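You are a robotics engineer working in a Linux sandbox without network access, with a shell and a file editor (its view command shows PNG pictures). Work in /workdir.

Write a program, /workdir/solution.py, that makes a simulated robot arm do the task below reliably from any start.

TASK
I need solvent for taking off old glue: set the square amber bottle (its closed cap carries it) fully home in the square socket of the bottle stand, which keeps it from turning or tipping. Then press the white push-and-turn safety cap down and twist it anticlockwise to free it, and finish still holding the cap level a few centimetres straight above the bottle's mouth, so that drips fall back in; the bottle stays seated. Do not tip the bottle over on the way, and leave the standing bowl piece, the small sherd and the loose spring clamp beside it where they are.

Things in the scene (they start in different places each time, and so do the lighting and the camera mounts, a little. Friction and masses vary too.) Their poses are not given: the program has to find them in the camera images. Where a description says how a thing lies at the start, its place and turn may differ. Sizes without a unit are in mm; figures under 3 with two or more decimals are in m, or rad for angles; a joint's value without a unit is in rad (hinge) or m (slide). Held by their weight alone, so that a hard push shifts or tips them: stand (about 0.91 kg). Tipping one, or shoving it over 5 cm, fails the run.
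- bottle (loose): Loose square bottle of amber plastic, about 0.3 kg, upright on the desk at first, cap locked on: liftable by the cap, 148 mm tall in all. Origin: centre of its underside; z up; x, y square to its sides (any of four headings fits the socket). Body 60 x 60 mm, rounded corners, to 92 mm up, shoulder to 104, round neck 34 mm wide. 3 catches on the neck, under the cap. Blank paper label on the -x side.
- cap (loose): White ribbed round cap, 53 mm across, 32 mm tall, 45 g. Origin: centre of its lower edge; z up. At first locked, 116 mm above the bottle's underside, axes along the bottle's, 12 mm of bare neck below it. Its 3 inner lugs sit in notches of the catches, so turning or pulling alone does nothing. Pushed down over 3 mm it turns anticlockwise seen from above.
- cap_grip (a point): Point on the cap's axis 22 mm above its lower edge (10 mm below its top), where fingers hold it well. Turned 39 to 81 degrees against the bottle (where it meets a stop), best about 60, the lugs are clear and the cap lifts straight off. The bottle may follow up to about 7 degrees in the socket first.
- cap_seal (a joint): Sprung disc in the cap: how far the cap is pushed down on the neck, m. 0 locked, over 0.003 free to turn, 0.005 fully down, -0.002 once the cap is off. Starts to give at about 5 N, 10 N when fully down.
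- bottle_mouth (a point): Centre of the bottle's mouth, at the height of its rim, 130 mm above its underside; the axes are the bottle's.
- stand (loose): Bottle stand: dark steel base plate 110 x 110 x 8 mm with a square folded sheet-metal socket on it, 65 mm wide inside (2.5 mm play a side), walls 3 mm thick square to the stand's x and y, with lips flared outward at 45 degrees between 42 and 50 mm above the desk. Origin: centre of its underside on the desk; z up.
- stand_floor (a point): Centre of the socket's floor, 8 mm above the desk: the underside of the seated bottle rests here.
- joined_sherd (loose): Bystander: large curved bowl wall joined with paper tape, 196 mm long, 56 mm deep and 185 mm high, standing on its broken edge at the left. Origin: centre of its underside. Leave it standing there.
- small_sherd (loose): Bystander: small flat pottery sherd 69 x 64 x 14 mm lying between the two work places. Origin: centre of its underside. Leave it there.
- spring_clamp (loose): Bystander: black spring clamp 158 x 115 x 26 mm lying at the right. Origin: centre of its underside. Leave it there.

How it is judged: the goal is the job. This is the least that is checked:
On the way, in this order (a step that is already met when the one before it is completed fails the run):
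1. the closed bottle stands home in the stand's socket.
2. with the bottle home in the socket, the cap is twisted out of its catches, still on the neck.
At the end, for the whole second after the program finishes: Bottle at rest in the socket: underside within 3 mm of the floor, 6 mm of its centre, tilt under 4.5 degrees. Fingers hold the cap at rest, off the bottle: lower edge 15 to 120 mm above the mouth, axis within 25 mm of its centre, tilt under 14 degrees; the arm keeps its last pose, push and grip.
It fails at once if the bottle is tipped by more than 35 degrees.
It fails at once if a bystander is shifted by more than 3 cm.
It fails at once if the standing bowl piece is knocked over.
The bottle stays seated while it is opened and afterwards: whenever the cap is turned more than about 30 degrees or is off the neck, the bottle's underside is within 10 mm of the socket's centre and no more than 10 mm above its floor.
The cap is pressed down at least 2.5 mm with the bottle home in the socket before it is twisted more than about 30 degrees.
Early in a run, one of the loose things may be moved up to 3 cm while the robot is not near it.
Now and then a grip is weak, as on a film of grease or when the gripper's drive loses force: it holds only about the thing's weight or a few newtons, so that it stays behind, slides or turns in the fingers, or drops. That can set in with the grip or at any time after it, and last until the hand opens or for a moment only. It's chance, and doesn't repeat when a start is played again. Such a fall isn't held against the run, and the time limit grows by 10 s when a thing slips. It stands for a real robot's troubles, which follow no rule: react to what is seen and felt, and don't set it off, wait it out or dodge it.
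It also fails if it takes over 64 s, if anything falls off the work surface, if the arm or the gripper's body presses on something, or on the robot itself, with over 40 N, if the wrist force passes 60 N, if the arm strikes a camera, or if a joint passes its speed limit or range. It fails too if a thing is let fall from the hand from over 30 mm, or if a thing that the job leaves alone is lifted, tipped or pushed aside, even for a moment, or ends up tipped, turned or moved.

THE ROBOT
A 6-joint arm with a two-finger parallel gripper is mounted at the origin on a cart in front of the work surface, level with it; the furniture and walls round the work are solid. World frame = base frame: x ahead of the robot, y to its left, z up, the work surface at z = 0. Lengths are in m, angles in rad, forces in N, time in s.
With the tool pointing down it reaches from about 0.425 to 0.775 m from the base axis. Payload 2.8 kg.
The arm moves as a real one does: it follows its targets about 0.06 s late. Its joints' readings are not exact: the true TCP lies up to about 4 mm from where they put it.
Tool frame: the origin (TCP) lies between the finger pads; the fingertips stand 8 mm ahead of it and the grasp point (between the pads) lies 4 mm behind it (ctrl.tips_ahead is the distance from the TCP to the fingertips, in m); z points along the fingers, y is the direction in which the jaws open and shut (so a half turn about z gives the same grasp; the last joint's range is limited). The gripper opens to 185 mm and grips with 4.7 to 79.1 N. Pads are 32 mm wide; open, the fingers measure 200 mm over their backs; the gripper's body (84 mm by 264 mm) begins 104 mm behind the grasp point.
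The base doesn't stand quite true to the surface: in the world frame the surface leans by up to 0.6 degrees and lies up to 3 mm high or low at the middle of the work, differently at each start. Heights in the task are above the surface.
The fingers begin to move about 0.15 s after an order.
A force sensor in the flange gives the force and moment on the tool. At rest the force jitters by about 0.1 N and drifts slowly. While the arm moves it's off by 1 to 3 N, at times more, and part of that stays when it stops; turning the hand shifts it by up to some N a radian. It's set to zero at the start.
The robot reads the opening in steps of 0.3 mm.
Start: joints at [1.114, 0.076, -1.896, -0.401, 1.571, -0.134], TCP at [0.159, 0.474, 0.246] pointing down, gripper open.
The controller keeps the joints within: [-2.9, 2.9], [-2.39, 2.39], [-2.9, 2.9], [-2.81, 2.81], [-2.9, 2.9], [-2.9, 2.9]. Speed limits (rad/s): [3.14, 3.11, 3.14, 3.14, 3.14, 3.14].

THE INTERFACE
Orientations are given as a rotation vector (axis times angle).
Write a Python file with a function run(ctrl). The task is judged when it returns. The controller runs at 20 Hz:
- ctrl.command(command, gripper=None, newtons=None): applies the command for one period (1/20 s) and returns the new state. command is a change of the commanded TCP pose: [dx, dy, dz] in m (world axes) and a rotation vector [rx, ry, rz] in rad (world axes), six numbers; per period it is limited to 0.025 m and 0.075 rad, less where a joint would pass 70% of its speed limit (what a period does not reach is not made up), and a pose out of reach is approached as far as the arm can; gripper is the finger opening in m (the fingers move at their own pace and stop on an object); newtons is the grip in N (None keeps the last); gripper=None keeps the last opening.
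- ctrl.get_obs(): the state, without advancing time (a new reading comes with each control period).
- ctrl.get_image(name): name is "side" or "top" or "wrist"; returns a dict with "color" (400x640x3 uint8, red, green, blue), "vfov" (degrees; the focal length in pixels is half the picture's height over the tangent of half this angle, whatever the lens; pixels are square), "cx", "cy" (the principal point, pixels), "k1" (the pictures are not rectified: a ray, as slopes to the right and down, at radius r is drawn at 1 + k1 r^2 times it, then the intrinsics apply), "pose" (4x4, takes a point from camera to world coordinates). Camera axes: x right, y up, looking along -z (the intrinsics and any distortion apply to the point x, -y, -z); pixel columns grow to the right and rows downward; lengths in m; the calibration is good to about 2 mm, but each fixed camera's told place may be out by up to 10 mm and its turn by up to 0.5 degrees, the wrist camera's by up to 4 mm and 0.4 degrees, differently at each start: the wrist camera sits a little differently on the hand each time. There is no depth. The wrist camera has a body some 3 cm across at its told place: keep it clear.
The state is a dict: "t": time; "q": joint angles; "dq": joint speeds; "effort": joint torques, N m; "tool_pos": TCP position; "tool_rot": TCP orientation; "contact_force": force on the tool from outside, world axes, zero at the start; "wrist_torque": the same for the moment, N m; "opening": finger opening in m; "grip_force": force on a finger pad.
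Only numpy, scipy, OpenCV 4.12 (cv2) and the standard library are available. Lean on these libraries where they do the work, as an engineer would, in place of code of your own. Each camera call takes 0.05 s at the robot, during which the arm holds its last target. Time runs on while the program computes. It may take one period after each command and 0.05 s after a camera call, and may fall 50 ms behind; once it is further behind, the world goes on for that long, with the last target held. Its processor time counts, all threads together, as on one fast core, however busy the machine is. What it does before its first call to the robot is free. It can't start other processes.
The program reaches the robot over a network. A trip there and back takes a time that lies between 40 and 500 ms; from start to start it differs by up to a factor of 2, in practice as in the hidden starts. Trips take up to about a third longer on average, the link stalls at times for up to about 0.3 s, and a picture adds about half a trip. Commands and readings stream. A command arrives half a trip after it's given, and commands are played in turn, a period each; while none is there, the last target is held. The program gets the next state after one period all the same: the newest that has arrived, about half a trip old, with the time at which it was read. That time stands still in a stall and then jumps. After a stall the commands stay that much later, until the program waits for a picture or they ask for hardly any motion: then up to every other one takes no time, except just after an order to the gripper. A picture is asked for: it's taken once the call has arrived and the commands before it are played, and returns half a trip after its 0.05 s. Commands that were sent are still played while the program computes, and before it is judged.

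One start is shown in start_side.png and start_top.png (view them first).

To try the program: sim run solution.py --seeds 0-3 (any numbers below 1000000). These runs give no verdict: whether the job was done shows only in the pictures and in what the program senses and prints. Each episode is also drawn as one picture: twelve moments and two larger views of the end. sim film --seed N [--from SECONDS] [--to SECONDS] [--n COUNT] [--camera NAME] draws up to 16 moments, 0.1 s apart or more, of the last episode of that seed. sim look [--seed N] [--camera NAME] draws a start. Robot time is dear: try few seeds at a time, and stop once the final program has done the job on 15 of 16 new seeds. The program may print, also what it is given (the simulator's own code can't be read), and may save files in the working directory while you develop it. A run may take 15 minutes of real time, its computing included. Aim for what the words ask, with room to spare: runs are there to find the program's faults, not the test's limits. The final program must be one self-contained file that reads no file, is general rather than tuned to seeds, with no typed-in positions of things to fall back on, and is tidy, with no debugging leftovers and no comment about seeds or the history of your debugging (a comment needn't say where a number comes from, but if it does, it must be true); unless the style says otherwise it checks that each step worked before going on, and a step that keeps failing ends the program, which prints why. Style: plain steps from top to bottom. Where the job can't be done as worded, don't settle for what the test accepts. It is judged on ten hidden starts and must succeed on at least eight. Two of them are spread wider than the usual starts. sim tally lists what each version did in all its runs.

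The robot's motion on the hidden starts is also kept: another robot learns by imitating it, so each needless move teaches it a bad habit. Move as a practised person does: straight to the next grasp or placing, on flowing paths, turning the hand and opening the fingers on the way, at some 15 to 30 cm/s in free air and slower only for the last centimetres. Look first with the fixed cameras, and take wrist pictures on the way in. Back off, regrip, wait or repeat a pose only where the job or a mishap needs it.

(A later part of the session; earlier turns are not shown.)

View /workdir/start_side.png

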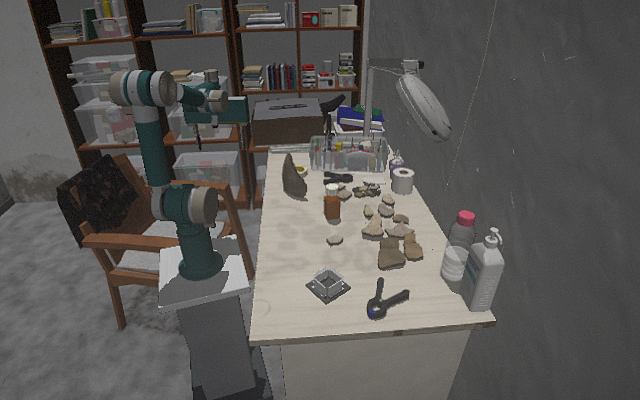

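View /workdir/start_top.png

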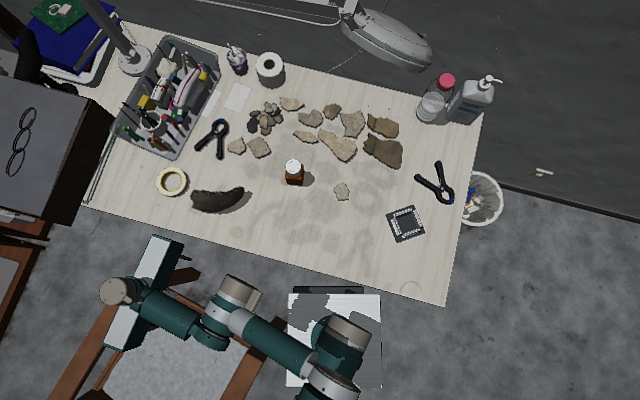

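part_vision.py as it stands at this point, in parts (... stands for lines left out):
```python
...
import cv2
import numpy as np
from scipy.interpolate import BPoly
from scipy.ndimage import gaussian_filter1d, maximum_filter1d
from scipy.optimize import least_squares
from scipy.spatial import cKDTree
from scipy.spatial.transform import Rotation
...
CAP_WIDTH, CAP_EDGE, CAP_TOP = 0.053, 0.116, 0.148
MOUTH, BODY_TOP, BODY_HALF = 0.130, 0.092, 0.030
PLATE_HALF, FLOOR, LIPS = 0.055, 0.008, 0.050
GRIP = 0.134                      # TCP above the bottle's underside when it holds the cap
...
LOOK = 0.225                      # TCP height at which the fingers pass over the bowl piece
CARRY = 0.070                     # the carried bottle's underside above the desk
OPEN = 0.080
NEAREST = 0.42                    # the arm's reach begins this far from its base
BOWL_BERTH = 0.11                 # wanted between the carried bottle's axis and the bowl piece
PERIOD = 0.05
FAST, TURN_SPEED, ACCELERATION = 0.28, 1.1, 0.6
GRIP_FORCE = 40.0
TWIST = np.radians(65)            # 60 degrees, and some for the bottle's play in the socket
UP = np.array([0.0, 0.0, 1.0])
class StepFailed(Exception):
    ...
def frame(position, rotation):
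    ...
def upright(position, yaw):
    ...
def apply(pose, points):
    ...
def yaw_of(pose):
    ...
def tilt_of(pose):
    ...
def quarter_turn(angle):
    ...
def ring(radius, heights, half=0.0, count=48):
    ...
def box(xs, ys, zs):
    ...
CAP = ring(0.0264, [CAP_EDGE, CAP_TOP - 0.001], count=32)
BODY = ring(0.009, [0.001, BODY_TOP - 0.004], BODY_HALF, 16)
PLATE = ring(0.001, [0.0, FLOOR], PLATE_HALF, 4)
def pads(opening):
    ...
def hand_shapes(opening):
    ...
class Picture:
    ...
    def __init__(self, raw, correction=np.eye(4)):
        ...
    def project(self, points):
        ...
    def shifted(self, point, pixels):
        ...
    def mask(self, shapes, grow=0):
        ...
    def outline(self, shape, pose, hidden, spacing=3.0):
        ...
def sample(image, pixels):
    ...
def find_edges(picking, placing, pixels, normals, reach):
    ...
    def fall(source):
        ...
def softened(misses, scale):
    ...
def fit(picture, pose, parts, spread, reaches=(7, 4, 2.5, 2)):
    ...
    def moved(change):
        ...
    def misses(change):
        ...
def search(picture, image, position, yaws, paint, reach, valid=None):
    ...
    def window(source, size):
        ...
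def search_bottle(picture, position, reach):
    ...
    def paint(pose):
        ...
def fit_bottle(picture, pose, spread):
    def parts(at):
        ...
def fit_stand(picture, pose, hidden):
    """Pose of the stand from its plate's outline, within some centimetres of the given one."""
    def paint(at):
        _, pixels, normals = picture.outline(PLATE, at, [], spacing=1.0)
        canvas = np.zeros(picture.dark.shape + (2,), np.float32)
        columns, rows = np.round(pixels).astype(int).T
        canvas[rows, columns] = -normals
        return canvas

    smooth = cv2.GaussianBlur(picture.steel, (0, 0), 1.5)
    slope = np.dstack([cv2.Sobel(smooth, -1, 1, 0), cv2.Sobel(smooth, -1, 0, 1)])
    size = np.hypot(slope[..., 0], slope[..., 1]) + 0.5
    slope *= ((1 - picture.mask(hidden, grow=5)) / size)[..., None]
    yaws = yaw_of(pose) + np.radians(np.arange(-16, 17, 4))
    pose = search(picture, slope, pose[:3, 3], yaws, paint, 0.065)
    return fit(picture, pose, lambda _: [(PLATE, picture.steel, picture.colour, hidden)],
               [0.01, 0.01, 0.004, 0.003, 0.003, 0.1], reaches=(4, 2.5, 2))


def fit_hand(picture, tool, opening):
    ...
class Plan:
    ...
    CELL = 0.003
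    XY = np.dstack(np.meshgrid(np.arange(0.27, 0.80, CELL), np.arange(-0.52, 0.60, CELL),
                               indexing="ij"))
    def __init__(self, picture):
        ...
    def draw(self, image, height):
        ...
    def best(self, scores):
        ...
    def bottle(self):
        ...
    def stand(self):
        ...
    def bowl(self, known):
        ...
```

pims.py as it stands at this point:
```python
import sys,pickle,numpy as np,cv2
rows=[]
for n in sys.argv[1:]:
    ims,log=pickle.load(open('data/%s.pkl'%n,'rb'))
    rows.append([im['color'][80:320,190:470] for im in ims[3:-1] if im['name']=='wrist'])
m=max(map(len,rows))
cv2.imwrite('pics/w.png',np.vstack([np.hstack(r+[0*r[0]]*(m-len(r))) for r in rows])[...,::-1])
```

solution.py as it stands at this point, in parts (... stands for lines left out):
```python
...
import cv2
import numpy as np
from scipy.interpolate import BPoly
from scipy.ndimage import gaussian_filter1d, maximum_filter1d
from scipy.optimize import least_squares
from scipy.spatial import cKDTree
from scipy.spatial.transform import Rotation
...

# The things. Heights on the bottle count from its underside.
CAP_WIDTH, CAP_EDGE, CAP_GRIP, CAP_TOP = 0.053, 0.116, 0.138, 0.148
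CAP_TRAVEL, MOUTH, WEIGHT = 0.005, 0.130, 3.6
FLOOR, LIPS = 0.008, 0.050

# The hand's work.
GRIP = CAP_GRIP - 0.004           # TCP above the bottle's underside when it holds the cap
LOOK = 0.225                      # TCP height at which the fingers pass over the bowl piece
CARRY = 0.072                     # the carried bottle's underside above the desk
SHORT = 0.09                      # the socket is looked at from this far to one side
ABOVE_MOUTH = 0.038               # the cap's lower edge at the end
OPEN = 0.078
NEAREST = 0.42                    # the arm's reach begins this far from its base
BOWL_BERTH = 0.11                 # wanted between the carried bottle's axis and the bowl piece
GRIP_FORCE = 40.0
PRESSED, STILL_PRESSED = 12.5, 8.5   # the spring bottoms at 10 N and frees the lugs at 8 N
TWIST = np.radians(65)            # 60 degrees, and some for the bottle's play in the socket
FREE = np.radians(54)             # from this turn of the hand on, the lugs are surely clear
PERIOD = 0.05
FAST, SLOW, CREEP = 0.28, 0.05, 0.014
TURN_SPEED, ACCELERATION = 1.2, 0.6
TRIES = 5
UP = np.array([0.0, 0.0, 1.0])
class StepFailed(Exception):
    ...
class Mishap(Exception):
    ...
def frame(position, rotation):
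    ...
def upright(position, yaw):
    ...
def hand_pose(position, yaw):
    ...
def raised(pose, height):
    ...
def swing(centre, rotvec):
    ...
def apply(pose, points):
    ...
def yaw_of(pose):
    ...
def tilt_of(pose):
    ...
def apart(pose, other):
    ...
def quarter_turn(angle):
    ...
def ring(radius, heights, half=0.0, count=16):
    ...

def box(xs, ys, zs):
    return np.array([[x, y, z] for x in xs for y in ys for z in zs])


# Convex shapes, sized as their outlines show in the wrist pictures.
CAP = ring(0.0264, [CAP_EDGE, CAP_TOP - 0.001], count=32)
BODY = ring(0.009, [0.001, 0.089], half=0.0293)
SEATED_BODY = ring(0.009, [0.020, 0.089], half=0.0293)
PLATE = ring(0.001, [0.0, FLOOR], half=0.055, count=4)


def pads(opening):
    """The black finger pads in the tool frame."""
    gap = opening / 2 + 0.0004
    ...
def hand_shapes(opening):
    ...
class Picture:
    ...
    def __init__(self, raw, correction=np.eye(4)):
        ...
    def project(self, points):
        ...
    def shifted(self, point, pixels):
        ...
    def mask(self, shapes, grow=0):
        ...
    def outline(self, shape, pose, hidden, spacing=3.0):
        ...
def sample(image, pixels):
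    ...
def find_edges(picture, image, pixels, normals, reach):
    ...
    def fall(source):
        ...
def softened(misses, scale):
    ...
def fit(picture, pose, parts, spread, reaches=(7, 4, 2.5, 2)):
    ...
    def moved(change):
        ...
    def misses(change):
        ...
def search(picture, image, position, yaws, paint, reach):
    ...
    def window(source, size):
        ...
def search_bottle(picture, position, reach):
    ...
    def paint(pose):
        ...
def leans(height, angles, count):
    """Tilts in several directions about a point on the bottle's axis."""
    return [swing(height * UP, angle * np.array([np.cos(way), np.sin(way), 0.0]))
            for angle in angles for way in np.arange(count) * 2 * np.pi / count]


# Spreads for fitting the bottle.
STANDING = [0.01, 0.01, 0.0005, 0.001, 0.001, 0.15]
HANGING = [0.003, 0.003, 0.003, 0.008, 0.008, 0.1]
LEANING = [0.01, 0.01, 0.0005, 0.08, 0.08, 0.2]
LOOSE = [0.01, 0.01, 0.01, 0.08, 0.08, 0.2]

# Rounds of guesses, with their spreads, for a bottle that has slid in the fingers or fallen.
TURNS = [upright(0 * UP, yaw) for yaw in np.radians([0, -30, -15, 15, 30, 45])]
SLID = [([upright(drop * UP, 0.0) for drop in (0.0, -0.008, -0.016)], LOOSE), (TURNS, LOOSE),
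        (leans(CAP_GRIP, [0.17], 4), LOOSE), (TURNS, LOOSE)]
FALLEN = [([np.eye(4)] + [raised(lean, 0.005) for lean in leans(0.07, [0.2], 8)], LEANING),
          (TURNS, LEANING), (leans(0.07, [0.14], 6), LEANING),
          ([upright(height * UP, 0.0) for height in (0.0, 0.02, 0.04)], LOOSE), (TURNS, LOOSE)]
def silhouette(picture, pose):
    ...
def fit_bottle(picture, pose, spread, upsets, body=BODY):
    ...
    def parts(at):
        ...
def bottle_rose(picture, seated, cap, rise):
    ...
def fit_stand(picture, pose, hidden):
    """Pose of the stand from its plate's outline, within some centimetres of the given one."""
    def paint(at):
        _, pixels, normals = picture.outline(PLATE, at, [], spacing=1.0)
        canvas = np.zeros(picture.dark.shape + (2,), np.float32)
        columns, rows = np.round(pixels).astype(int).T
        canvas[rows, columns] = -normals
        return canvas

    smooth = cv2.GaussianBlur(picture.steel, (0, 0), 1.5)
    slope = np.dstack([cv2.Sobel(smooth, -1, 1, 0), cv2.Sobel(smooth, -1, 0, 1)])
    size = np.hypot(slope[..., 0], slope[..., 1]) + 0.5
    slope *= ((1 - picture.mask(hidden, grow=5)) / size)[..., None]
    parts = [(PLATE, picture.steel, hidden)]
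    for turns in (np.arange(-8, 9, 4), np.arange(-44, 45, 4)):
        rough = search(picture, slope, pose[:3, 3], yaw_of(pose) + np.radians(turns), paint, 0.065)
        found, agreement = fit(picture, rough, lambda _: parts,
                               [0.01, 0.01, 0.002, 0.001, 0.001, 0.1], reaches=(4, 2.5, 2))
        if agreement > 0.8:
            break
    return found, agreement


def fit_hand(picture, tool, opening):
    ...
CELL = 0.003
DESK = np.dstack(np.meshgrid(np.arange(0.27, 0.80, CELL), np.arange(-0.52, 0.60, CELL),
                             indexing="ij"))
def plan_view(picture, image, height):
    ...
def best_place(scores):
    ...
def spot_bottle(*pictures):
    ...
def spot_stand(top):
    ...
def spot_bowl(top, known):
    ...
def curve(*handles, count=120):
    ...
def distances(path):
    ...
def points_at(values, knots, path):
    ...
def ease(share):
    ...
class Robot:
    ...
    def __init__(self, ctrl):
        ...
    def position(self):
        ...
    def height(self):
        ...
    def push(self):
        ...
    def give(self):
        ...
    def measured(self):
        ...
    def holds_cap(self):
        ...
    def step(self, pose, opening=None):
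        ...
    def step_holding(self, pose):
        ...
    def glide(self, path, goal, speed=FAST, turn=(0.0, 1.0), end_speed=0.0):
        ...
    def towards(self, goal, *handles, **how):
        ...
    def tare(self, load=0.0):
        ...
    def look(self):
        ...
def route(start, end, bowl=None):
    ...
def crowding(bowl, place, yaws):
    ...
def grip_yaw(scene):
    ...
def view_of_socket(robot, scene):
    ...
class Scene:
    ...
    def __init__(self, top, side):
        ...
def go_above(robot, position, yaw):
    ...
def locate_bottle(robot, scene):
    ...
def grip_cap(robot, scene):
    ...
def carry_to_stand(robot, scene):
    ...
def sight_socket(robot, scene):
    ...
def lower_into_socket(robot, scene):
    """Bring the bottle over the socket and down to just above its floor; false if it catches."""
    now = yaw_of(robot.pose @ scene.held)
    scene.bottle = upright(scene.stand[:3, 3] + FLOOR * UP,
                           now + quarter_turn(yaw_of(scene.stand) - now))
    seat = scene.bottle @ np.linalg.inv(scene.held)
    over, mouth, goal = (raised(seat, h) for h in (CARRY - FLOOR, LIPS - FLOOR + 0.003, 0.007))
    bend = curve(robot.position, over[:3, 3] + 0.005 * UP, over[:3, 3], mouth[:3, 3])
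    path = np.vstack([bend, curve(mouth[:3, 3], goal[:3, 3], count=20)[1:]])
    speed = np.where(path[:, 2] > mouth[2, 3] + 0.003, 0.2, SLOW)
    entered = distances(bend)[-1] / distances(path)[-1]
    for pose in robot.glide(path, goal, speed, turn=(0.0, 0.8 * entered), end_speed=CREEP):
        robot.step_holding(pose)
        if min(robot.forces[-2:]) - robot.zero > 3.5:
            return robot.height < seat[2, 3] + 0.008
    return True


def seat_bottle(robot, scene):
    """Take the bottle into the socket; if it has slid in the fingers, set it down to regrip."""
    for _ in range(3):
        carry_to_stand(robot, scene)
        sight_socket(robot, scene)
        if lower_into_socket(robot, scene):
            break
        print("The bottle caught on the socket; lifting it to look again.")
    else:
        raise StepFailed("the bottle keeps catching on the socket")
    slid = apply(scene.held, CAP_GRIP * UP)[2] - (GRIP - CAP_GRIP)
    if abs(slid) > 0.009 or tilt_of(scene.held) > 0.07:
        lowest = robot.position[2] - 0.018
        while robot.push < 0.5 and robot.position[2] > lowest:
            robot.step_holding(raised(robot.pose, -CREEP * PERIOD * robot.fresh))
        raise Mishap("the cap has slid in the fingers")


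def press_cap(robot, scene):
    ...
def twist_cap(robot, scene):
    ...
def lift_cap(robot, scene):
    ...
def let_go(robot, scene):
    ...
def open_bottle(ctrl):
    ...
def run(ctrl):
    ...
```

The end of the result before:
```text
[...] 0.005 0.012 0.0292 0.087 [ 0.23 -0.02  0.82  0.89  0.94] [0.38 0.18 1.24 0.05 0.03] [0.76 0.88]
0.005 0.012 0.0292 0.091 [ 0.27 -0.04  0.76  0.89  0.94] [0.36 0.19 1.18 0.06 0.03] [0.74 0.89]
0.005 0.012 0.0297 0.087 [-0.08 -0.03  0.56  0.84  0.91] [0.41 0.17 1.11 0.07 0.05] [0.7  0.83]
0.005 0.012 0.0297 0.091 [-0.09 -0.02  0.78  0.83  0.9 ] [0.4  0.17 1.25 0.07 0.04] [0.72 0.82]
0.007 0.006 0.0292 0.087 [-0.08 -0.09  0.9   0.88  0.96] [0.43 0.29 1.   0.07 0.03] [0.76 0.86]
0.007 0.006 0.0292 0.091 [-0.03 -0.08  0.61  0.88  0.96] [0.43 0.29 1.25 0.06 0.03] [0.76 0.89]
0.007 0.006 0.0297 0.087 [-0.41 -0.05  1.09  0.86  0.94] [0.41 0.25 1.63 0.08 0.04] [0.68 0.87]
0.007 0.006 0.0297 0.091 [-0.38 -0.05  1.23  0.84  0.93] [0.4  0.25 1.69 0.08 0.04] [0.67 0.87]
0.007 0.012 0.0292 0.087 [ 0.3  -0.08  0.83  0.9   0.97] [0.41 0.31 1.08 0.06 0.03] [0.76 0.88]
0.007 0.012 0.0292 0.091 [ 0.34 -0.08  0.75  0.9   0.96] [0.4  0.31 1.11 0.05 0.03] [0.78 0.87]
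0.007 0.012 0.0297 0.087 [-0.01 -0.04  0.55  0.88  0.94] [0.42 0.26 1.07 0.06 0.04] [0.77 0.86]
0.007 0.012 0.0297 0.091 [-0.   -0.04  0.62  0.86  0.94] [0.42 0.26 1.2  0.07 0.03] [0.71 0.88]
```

```bash
cd /workdir; python3 - <<'E'
s=open('solution.py').read()
def rep(a,b):
    global s
    assert a in s,a
    s=s.replace(a,b)
rep("0.008, 0.008, 0.1]","0.003, 0.003, 0.1]")
rep("BODY = ring(0.009, [0.001, 0.089], half=0.0293)","BODY = ring(0.007, [0.009, 0.089], half=0.0292)")
rep("ring(0.009, [0.020, 0.089], half=0.0293)","ring(0.007, [0.024, 0.089], half=0.0292)")
rep("robot.zero > 3.5:\n            return robot","robot.zero > 6.0:\n            return robot")
open('solution.py','w').write(s)
E
cat solution.py part_dev.py > dev.py; sim run dev.py --seeds 6,3,16,21,22,23
```

```text
seed 6: ran (15.0 s, 0.4 s of it while the program computed)
  peaks (forces smoothed over 0.04 s; joint_speed as a share of its limit): {'wrist_N': 19.3, 'joint_speed': 0.4}
  printed:
    4.2 locate_bottle ([486.6, -207.7, -0.5, 17.2, 0.0], np.False_, 'bowl 519') ['hand 0.99 dz3.6', 'bottle 0.91 dz-0.5'] 2
    7.5 sight_socket ([-1.1, -0.5, 133.7, 1.9, 0.3], [-0.5, -0.2, -4.3], [494.6, 167.3, -2.1, 83.4, 0.0], 'bowl 145') ['bottle 0.88 dz0.3', 'bottle 0.88 dz0.6', 'bottle 0.88 dz8.7', 'bottle 0.88 dz16.5', 'stand 1.00 dz-2.1'] 5
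    10.5 press_cap err 3.2 ['insert push max -1.6'] 1
    12.0 twist_cap turn 64 push 16.4..20.7 [] 0
    13.1 lift_cap push -0.7 grip 40 ['lift_cap 0.95 dz0.7'] 1
    Done: the bottle is seated and the cap is held above its mouth.
    log r18819146556 t 13.1917
seed 3: ran (13.07 s, 0.23 s of it while the program computed)
  peaks (forces smoothed over 0.04 s; joint_speed as a share of its limit): {'wrist_N': 23.33, 'joint_speed': 0.37}
  printed:
    3.0 locate_bottle ([487.1, 117.6, -0.4, 59.6, 0.0], np.False_, 'bowl 179') ['hand 0.99 dz2.3', 'bottle 0.90 dz-0.4'] 2
    6.0 sight_socket ([-2.2, -0.2, 137.9, -79.9, 0.1], [-2.4, -0.1, -0.1], [499.8, -114.6, -6.2, 5.3, 0.0], 'bowl 411') ['bottle 0.98 dz-3.9', 'stand 1.00 dz-6.2'] 2
    8.8 press_cap err 2.3 ['insert push max -1.7'] 1
    10.4 twist_cap turn 65 push 15.9..23.7 [] 0
    11.4 lift_cap push -0.5 grip 40 ['lift_cap 0.95 dz-0.4'] 1
    Done: the bottle is seated and the cap is held above its mouth.
    log r18820217415 t 11.4167
seed 16: ran (14.82 s, 0.17 s of it while the program computed)
  peaks (forces smoothed over 0.04 s; joint_speed as a share of its limit): {'wrist_N': 25.98, 'joint_speed': 0.37}
  printed:
    3.0 locate_bottle ([382.0, 224.3, -0.3, 44.9, 0.0], np.False_, 'bowl 125') ['hand 0.78 dz2.8', 'bottle 0.77 dz-0.3'] 2
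    7.2 sight_socket ([-0.8, -0.6, 133.1, -64.0, 0.2], [-0.9, -0.2, -4.9], [556.5, -359.2, 0.5, 80.9, 0.0], 'bowl 687') ['bottle 0.86 dz0.9', 'bottle 0.90 dz0.8', 'bottle 0.89 dz8.8', 'bottle 0.90 dz16.8', 'stand 0.82 dz0.5'] 5
    10.3 press_cap err 1.6 ['insert push max -1.3'] 1
    11.8 twist_cap turn 64 push 15.6..26.6 [] 0
    12.9 lift_cap push -1.4 grip 40 ['lift_cap 0.86 dz0.9'] 1
    Done: the bottle is seated and the cap is held above its mouth.
    log r18824477738 t 12.9333
seed 21: ran (14.31 s, 0.57 s of it while the program computed)
  peaks (forces smoothed over 0.04 s; joint_speed as a share of its limit): {'wrist_N': 21.83, 'joint_speed': 0.5}
  printed:
    3.8 locate_bottle ([420.2, -81.7, -0.3, 7.2, 0.0], np.False_, 'bowl 405') ['hand 0.95 dz1.7', 'bottle 0.87 dz-0.3'] 2
    6.8 sight_socket ([-2.4, -0.0, 133.6, 11.8, 0.3], [-1.7, -0.1, -4.4], [576.5, 163.0, -3.2, 67.0, 0.0], 'bowl 216') ['bottle 0.91 dz0.4', 'stand 1.00 dz-3.2'] 2
    9.7 press_cap err 1.9 ['insert push max -1.7'] 1
    11.3 twist_cap turn 64 push 16.3..20.4 [] 0
    12.3 lift_cap push -1.3 grip 40 ['lift_cap 0.95 dz-2.0'] 1
    Done: the bottle is seated and the cap is held above its mouth.
    log r18832438679 t 12.3333
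seed 22: ran (13.98 s, 0.29 s of it while the program computed)
  peaks (forces smoothed over 0.04 s; joint_speed as a share of its limit): {'wrist_N': 25.03, 'joint_speed': 0.37}
  printed:
    3.3 locate_bottle ([482.5, 165.3, -0.6, 29.1, 0.0], np.False_, 'bowl 188') ['hand 0.98 dz-0.7', 'bottle 0.92 dz-0.6'] 2
    6.4 sight_socket ([-2.1, 0.4, 141.9, -51.0, 0.1], [-2.4, 0.3, 3.9], [419.1, -147.8, -2.2, 9.4, 0.0], 'bowl 495') ['bottle 1.00 dz-7.9', 'stand 1.00 dz-2.2'] 2
    9.5 press_cap err 0.2 ['insert push max -1.5'] 1
    11.0 twist_cap turn 64 push 13.5..24.4 [] 0
    12.1 lift_cap push -0.4 grip 40 ['lift_cap 0.98 dz0.7'] 1
    Done: the bottle is seated and the cap is held above its mouth.
    log r18858455041 t 12.125
seed 23: ran (14.95 s, 0.56 s of it while the program computed)
  peaks (forces smoothed over 0.04 s; joint_speed as a share of its limit): {'wrist_N': 25.69, 'joint_speed': 0.37}
  printed:
    4.2 locate_bottle ([558.2, -79.6, -0.2, 29.8, 0.0], np.False_, 'bowl 442') ['hand 0.96 dz3.9', 'bottle 0.98 dz-0.2'] 2
    7.6 sight_socket ([-0.1, 0.1, 132.4, -10.4, 0.2], [-0.6, -0.1, -5.6], [540.7, 257.1, -1.9, 68.5, 0.0], 'bowl 126') ['bottle 0.97 dz1.6', 'stand 1.00 dz-1.9'] 2
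    10.5 press_cap err 2.0 ['insert push max -2.1'] 1
    12.1 twist_cap turn 64 push 17.9..25.9 [] 0
    13.2 lift_cap push -1.9 grip 40 ['lift_cap 0.95 dz0.6', [144, 344]] 2
    Done: the bottle is seated and the cap is held above its mouth.
    log r18855091880 t 13.15
seed 3 drawn, picture: /workdir/pics/film_45_3.png
seed 6 drawn, picture: /workdir/pics/film_45_6.png
seed 16 drawn, picture: /workdir/pics/film_45_16.png
seed 21 drawn, picture: /workdir/pics/film_45_21.png
seed 22 drawn, picture: /workdir/pics/film_45_22.png
seed 23 drawn, picture: /workdir/pics/film_45_23.png
6 run
```

```bash
cd /workdir; python3 - <<'E'
s=open('solution.py').read()
def rep(a,b):
    global s
    assert a in s,a
    s=s.replace(a,b)
rep("GRIP = CAP_GRIP - 0.004 ","GRIP = CAP_GRIP - 0.006 ")
rep("abs(slid) > 0.009","abs(slid) > 0.012")
rep('''    for turns in (np.arange(-8, 9, 4), np.arange(-44, 45, 4)):
        rough = search(picture, slope, pose[:3, 3], yaw_of(pose) + np.radians(turns), paint, 0.065)
        found, agreement = fit(picture, rough, lambda _: parts,
                               [0.01, 0.01, 0.002, 0.001, 0.001, 0.1], reaches=(4, 2.5, 2))
        if agreement > 0.8:
            break
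    return found, agreement
''','''    fits = []
    for turns in (np.arange(-8, 9, 4), np.arange(-44, 45, 4)):
        rough = search(picture, slope, pose[:3, 3], yaw_of(pose) + np.radians(turns), paint, 0.065)
        fits.append(fit(picture, rough, lambda _: parts, [0.01, 0.01, 0.002, 0.001, 0.001, 0.1],
                        reaches=(4, 2.5, 2)))
        if fits[-1][1] > 0.75:
            break
    return max(fits, key=lambda found: found[1])
''')
open('solution.py','w').write(s)
E
sim run solution.py --seeds 100-115 | tee final.txt | grep -v drawn
cat > ends.py <<'E'
import re,cv2,numpy as np,sys
F=re.findall(r'picture: (\S+)',open(sys.argv[1]).read())
T=[]
for f in F:
    a=cv2.imread(f);t=np.hstack([cv2.resize(a[520:640,1010:1130],(240,240),interpolation=cv2.INTER_CUBIC),a[770:1010,190:430]]);cv2.putText(t,f.split('_')[-1][:-4],(4,18),0,.6,(0,255,255),2);T.append(t)
cv2.imwrite('pics/w.png',np.vstack([np.hstack(T[i:i+4]) for i in range(0,len(T),4)]))
E
python3 ends.py final.txt
```

View /workdir/pics/w.png

```text
seed 100: ran (15.37 s, 1.06 s of it while the program computed)
  peaks (forces smoothed over 0.04 s; joint_speed as a share of its limit): {'wrist_N': 34.45, 'joint_speed': 0.37}
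  printed:
    Done: the bottle is seated and the cap is held above its mouth.
seed 101: ran (14.57 s, 1.2 s of it while the program computed)
  peaks (forces smoothed over 0.04 s; joint_speed as a share of its limit): {'wrist_N': 26.97, 'joint_speed': 0.37}
  printed:
    Done: the bottle is seated and the cap is held above its mouth.
seed 102: ran (15.07 s, 1.14 s of it while the program computed)
  peaks (forces smoothed over 0.04 s; joint_speed as a share of its limit): {'wrist_N': 22.58, 'joint_speed': 0.37}
  printed:
    Done: the bottle is seated and the cap is held above its mouth.
seed 103: ran (14.47 s, 1.27 s of it while the program computed)
  peaks (forces smoothed over 0.04 s; joint_speed as a share of its limit): {'wrist_N': 27.84, 'joint_speed': 0.44}
  printed:
    Done: the bottle is seated and the cap is held above its mouth.
seed 104: ran (13.72 s, 0.23 s of it while the program computed)
  peaks (forces smoothed over 0.04 s; joint_speed as a share of its limit): {'wrist_N': 22.13, 'joint_speed': 0.47}
  printed:
    Done: the bottle is seated and the cap is held above its mouth.
seed 105: ran (14.91 s, 0.28 s of it while the program computed)
  peaks (forces smoothed over 0.04 s; joint_speed as a share of its limit): {'wrist_N': 24.75, 'joint_speed': 0.37}
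  printed:
    Done: the bottle is seated and the cap is held above its mouth.
seed 106: ran (13.87 s, 0.78 s of it while the program computed)
  peaks (forces smoothed over 0.04 s; joint_speed as a share of its limit): {'wrist_N': 31.04, 'joint_speed': 0.38}
  printed:
    Done: the bottle is seated and the cap is held above its mouth.
seed 107: ran (15.62 s, 0.23 s of it while the program computed)
  peaks (forces smoothed over 0.04 s; joint_speed as a share of its limit): {'wrist_N': 20.61, 'joint_speed': 0.37}
  printed:
    Done: the bottle is seated and the cap is held above its mouth.
seed 108: ran (14.36 s, 0.21 s of it while the program computed)
  peaks (forces smoothed over 0.04 s; joint_speed as a share of its limit): {'wrist_N': 27.19, 'joint_speed': 0.37}
  printed:
    Done: the bottle is seated and the cap is held above its mouth.
seed 109: ran (13.23 s, 0.15 s of it while the program computed)
  peaks (forces smoothed over 0.04 s; joint_speed as a share of its limit): {'wrist_N': 34.09, 'joint_speed': 0.37}
  printed:
    Done: the bottle is seated and the cap is held above its mouth.
seed 110: ran (13.07 s, 0.45 s of it while the program computed)
  peaks (forces smoothed over 0.04 s; joint_speed as a share of its limit): {'wrist_N': 21.55, 'joint_speed': 0.37}
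  printed:
    Done: the bottle is seated and the cap is held above its mouth.
seed 111: ran (13.74 s, 0.15 s of it while the program computed)
  peaks (forces smoothed over 0.04 s; joint_speed as a share of its limit): {'wrist_N': 23.94, 'joint_speed': 0.37}
  printed:
    Done: the bottle is seated and the cap is held above its mouth.
seed 112: ran (14.19 s, 0.28 s of it while the program computed)
  peaks (forces smoothed over 0.04 s; joint_speed as a share of its limit): {'wrist_N': 34.16, 'joint_speed': 0.44}
  printed:
    Done: the bottle is seated and the cap is held above its mouth.
seed 113: ran (14.37 s, 0.57 s of it while the program computed)
  peaks (forces smoothed over 0.04 s; joint_speed as a share of its limit): {'wrist_N': 24.05, 'joint_speed': 0.37}
  printed:
    Done: the bottle is seated and the cap is held above its mouth.
seed 114: ran (13.72 s, 0.28 s of it while the program computed)
  peaks (forces smoothed over 0.04 s; joint_speed as a share of its limit): {'wrist_N': 23.65, 'joint_speed': 0.37}
  printed:
    Done: the bottle is seated and the cap is held above its mouth.
seed 115: ran (13.71 s, 0.28 s of it while the program computed)
  peaks (forces smoothed over 0.04 s; joint_speed as a share of its limit): {'wrist_N': 23.63, 'joint_speed': 0.37}
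  printed:
    Done: the bottle is seated and the cap is held above its mouth.
16 run
```

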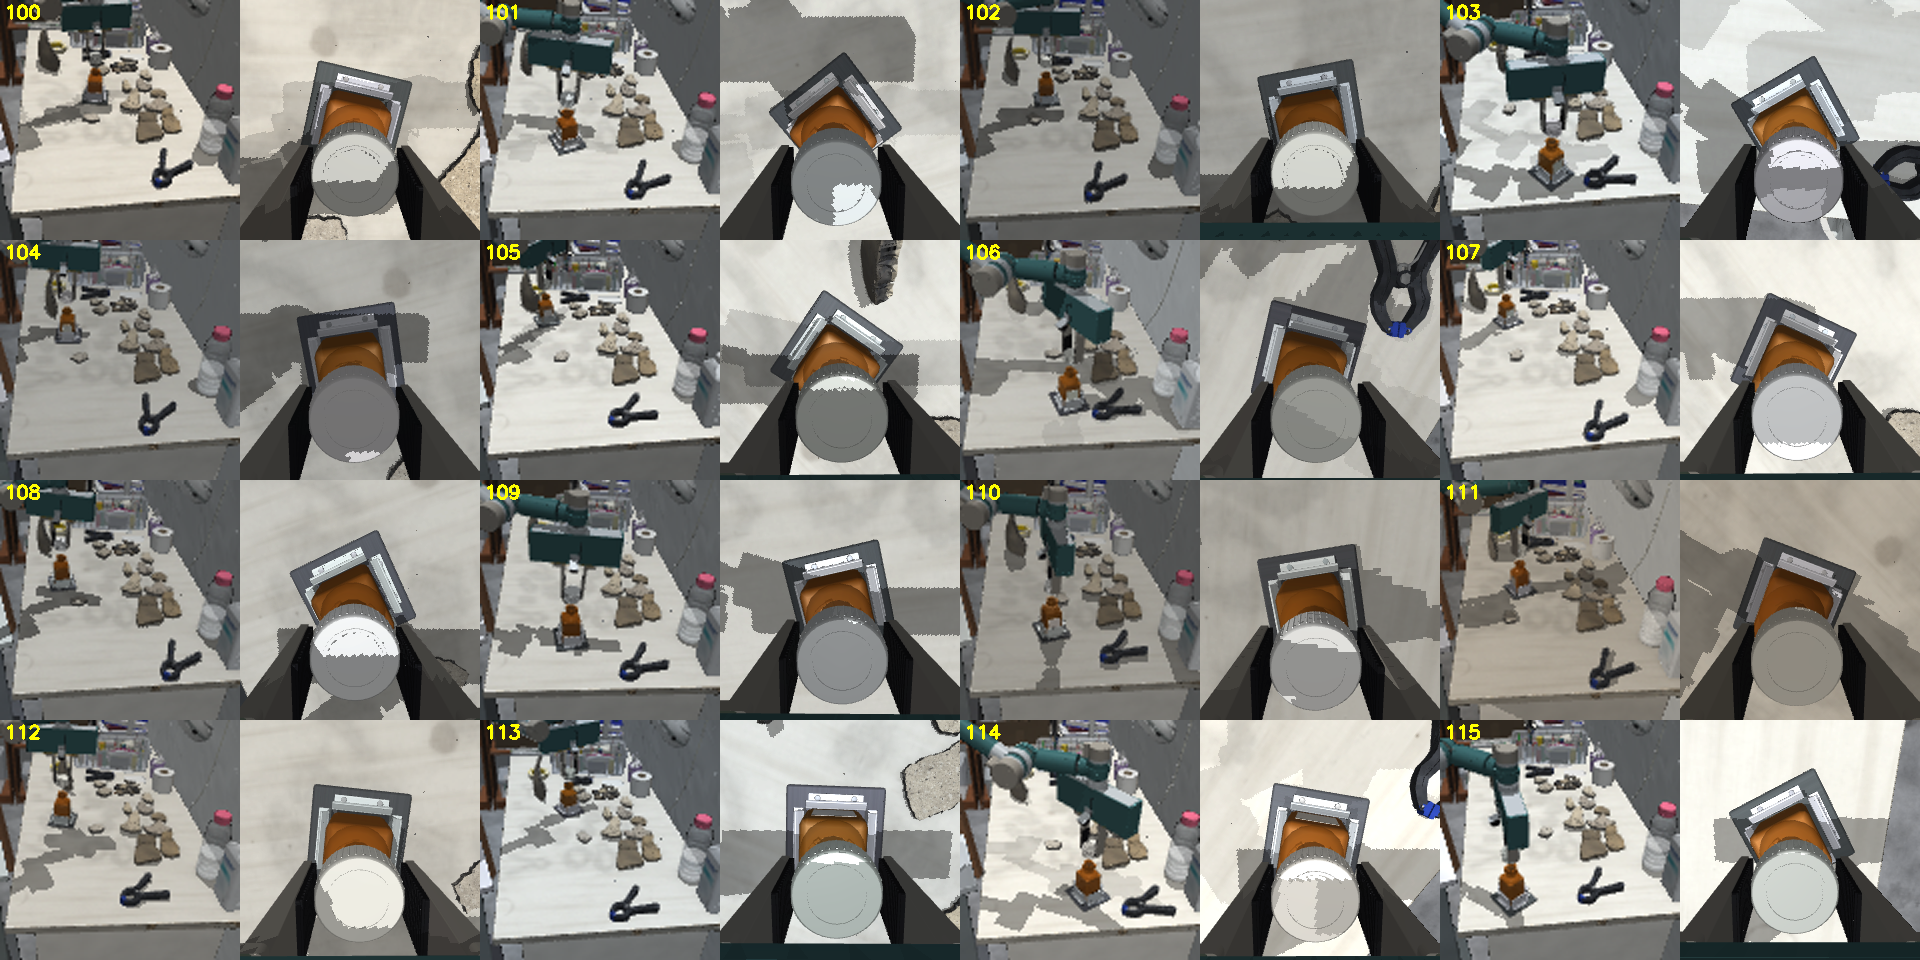

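```bash
cd /workdir; python3 - <<'E'
import re,cv2,numpy as np
T=[]
for f in re.findall(r'picture: (\S+)',open('final.txt').read()):
    a=cv2.imread(f);s=a[55:175,110:240];e=a[505:625,1010:1140]
    g=lambda x:cv2.cvtColor(x,cv2.COLOR_BGR2GRAY)
    t=cv2.resize(np.dstack([g(e),g(e),g(s)]),None,fx=3.6,fy=3.6,interpolation=cv2.INTER_CUBIC);cv2.putText(t,f.split('_')[-1][:-4],(4,18),0,.6,(0,255,255),2);T.append(t)
cv2.imwrite('pics/w.png',np.vstack([np.hstack(T[i:i+4]) for i in range(0,16,4)]))
E
sim tally | tail -30; grep -n -i -E "seed|debug|open\(|pickle" solution.py; mkdir -p dev_files; mv t[0-9]*.py f[0-9]*.* part_*.py probe*.py coarse.py util.py off.py pl*.py pims.py ends.py dev.py final.txt data dev_files/; rm -rf __pycache__; ls; wc -l solution.py
```

View /workdir/pics/w.png

```text
versions 1-4: 21 runs
version 5, dev.py: 8 runs, on seeds 3-4,6,9-13; peak wrist force 33 N, highest fall 1 mm, largest shift of a thing to be left alone 0 mm
version 6, f9.py: 1 runs, on seeds 9; peak wrist force 26 N, highest fall 0 mm, largest shift of a thing to be left alone 0 mm
version 7, f14.py: 1 runs, on seeds 14; peak wrist force 27 N, highest fall 43 mm, largest shift of a thing to be left alone 10 mm
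version 8, f15.py: 1 runs, on seeds 15; peak wrist force 20 N, highest fall 0 mm, largest shift of a thing to be left alone 0 mm
version 9, f16.py: 1 runs, on seeds 16; peak wrist force 25 N, highest fall 22 mm, largest shift of a thing to be left alone 0 mm
version 10, f17.py: 1 runs, on seeds 17; peak wrist force 31 N, highest fall 0 mm, largest shift of a thing to be left alone 0 mm
version 11, f18.py: 1 runs, on seeds 18; peak wrist force 26 N, highest fall 25 mm, largest shift of a thing to be left alone 11 mm
version 12, f19.py: 1 runs, on seeds 19; peak wrist force 18 N, highest fall 20 mm, largest shift of a thing to be left alone 0 mm
version 13, dev.py: 2 runs, on seeds 6,9; peak wrist force 24 N, highest fall 2 mm, largest shift of a thing to be left alone 0 mm
version 14, f20.py: 1 runs, on seeds 20; peak wrist force 25 N, highest fall 55 mm, largest shift of a thing to be left alone 38 mm
version 15, dev.py: 6 runs, on seeds 3,6,16,21-23; peak wrist force 26 N, highest fall 1 mm, largest shift of a thing to be left alone 0 mm
version 16, solution.py as it stands: 16 runs, on seeds 100-115; peak wrist force 34 N, highest fall 1 mm, largest shift of a thing to be left alone 0 mm
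dev_files
pics
solution.py
start_side.png
start_top.png
866 solution.py
```

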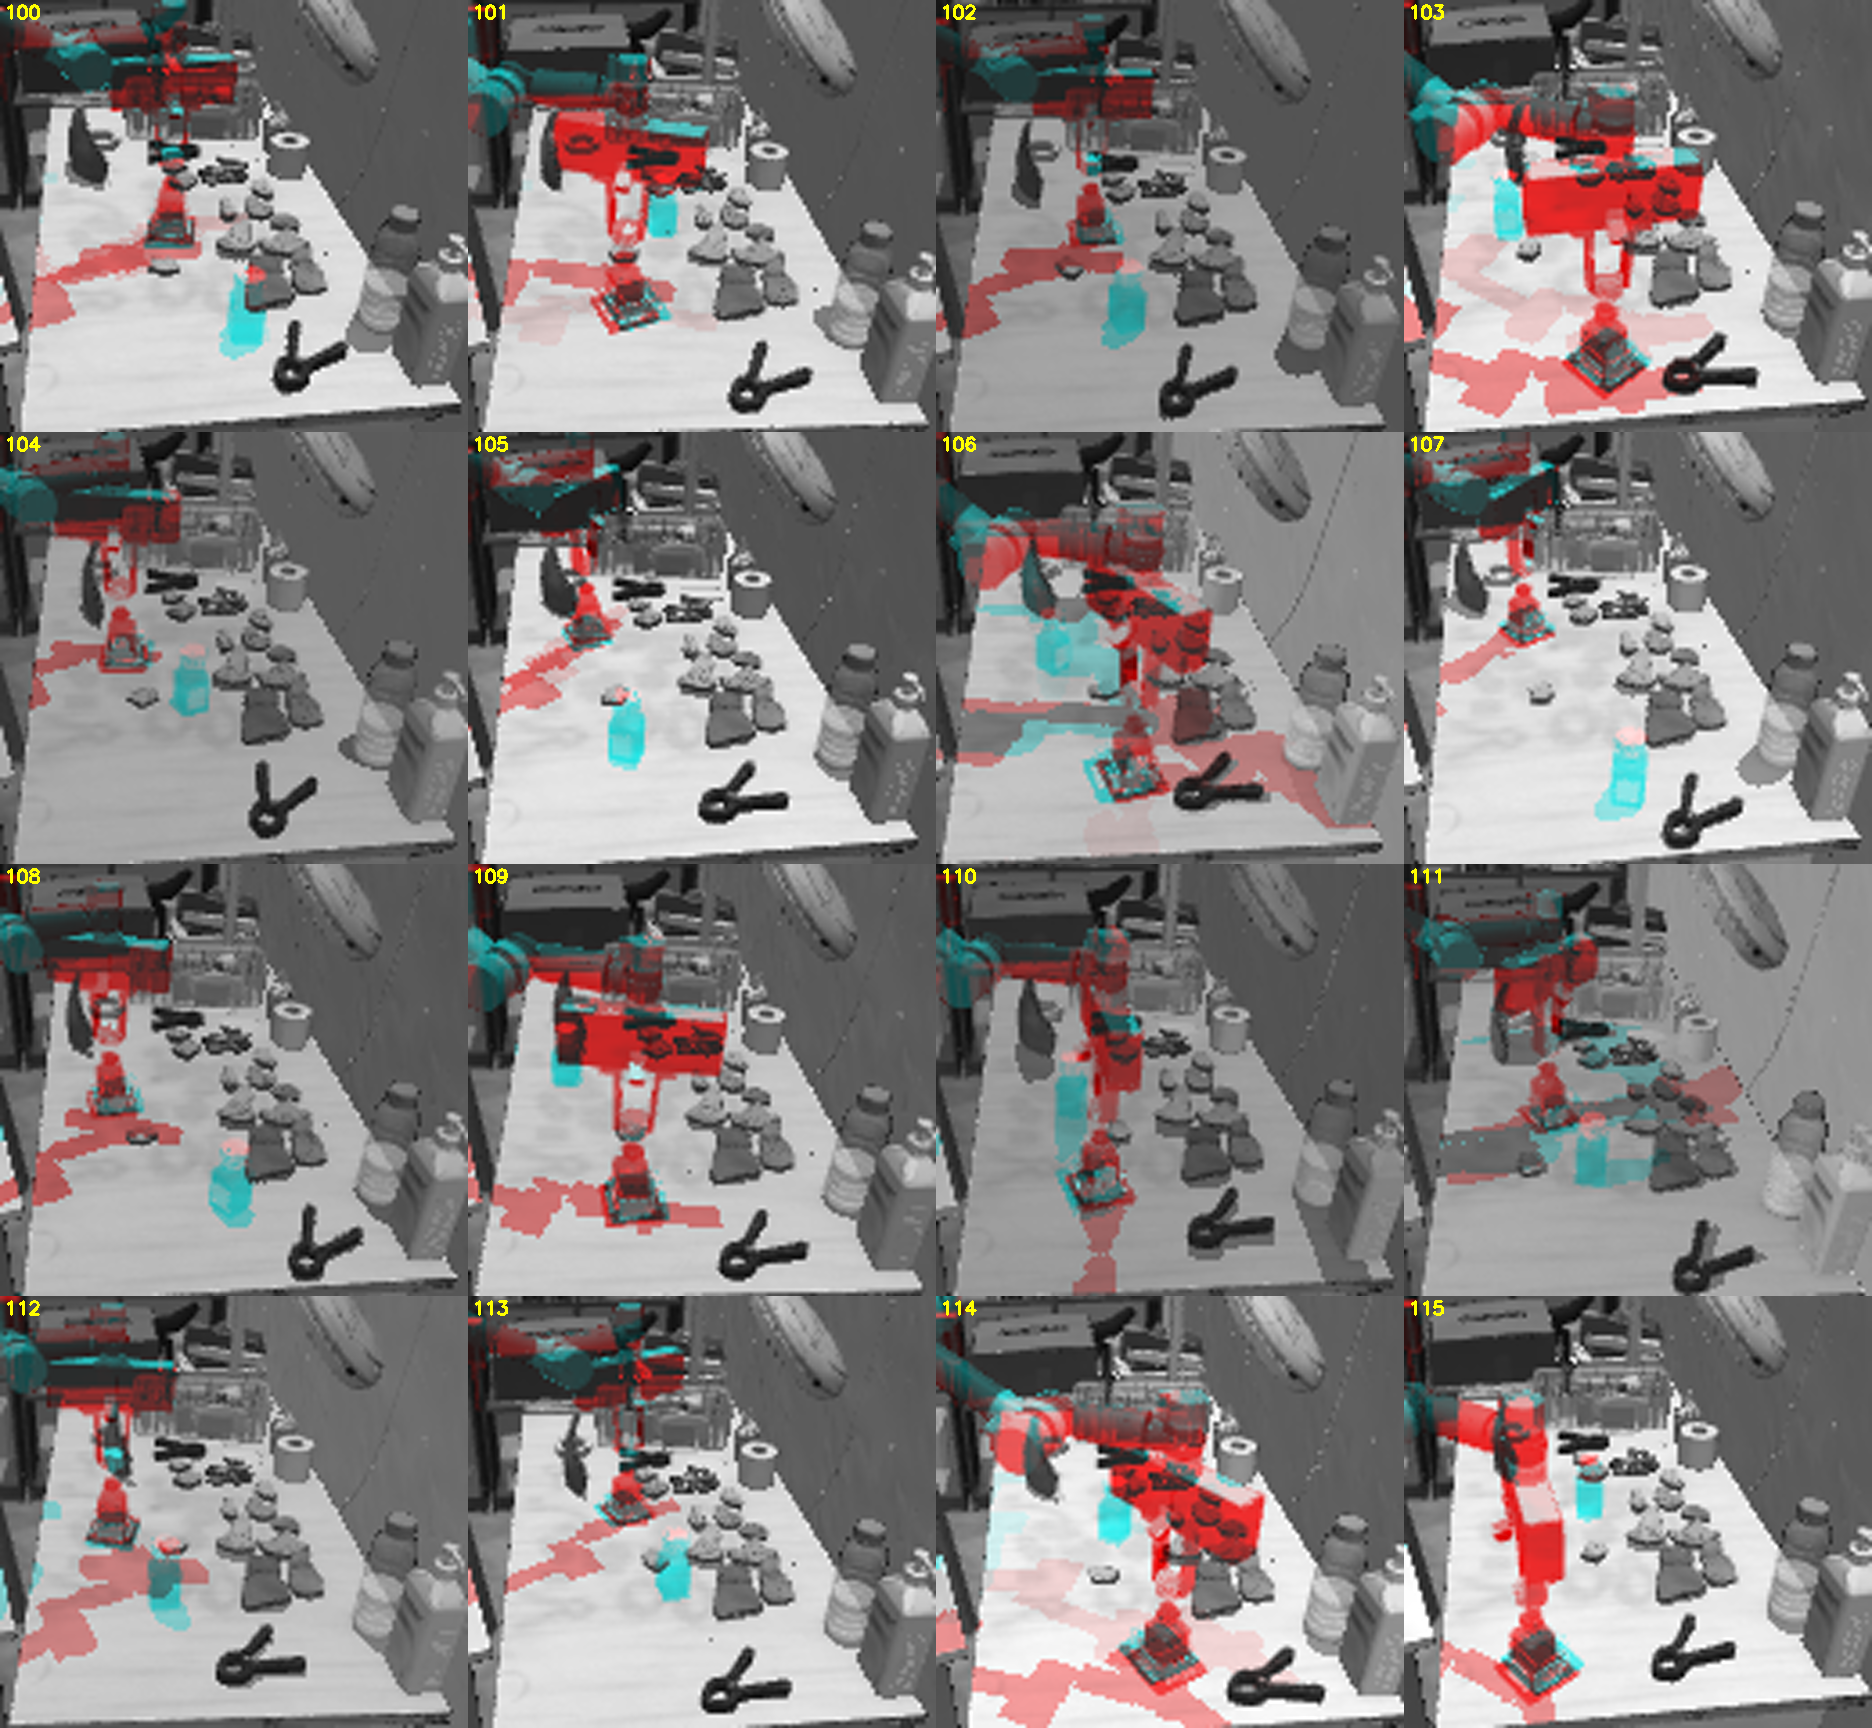

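```bash
cd /workdir; for s in 114 106; do sim film --seed $s --from 0 --to 13 --n 4 --camera side; done; python3 - <<'E'
import cv2,glob,numpy as np,re
F={int(re.findall(r'_(\d+)\.png',f)[0]):f for f in glob.glob('pics/film_*_1[01][0-9].png')}
R=[]
for s in(114,106,115):
    a=cv2.imread(F[s]);fr=lambda k:cv2.cvtColor(a[k//4*225:k//4*225+225,k%4*300:k%4*300+300],cv2.COLOR_BGR2GRAY)[100:170,130:210]
    R.append(np.hstack([cv2.resize(np.dstack([fr(j),fr(j),fr(i)]),None,fx=6,fy=6,interpolation=cv2.INTER_CUBIC) for i,j in((0,3),(3,11))]))
cv2.imwrite('pics/w.png',np.vstack(R))
E
```

View /workdir/pics/w.png

```text
picture: /workdir/pics/part_1_114.png
picture: /workdir/pics/part_2_106.png
```

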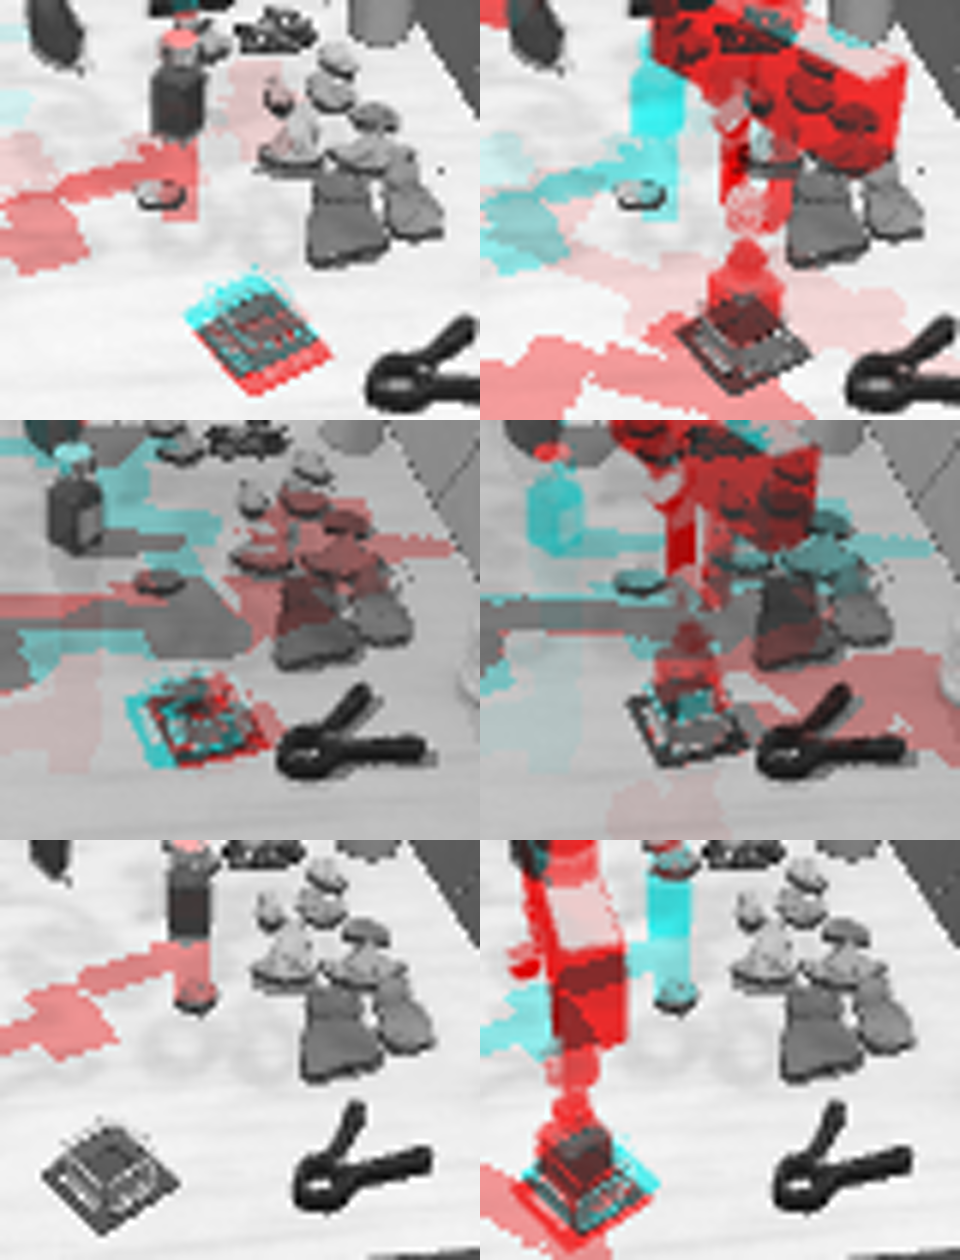

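```bash
cd /workdir; python3 - <<'E'
import cv2,glob,numpy as np,re
F={int(re.findall(r'_(\d+)\.png',f)[0]):f for f in glob.glob('pics/film_*_1[01][0-9].png')}
a=cv2.imread(F[115]);fr=lambda k:cv2.cvtColor(a[k//4*225:k//4*225+225,k%4*300:k%4*300+300],cv2.COLOR_BGR2GRAY)[100:170,125:205]
cv2.imwrite('pics/w.png',np.hstack([cv2.resize(np.dstack([fr(j),fr(j),fr(i)]),None,fx=6,fy=6,interpolation=cv2.INTER_CUBIC) for i,j in((3,4),(4,5),(5,11))]))
E
```

View /workdir/pics/w.png

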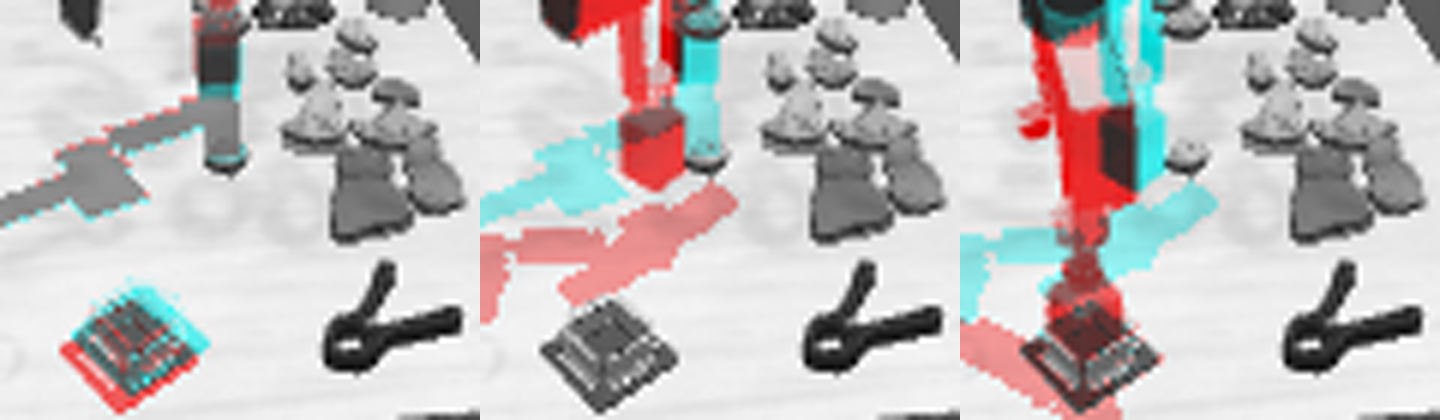

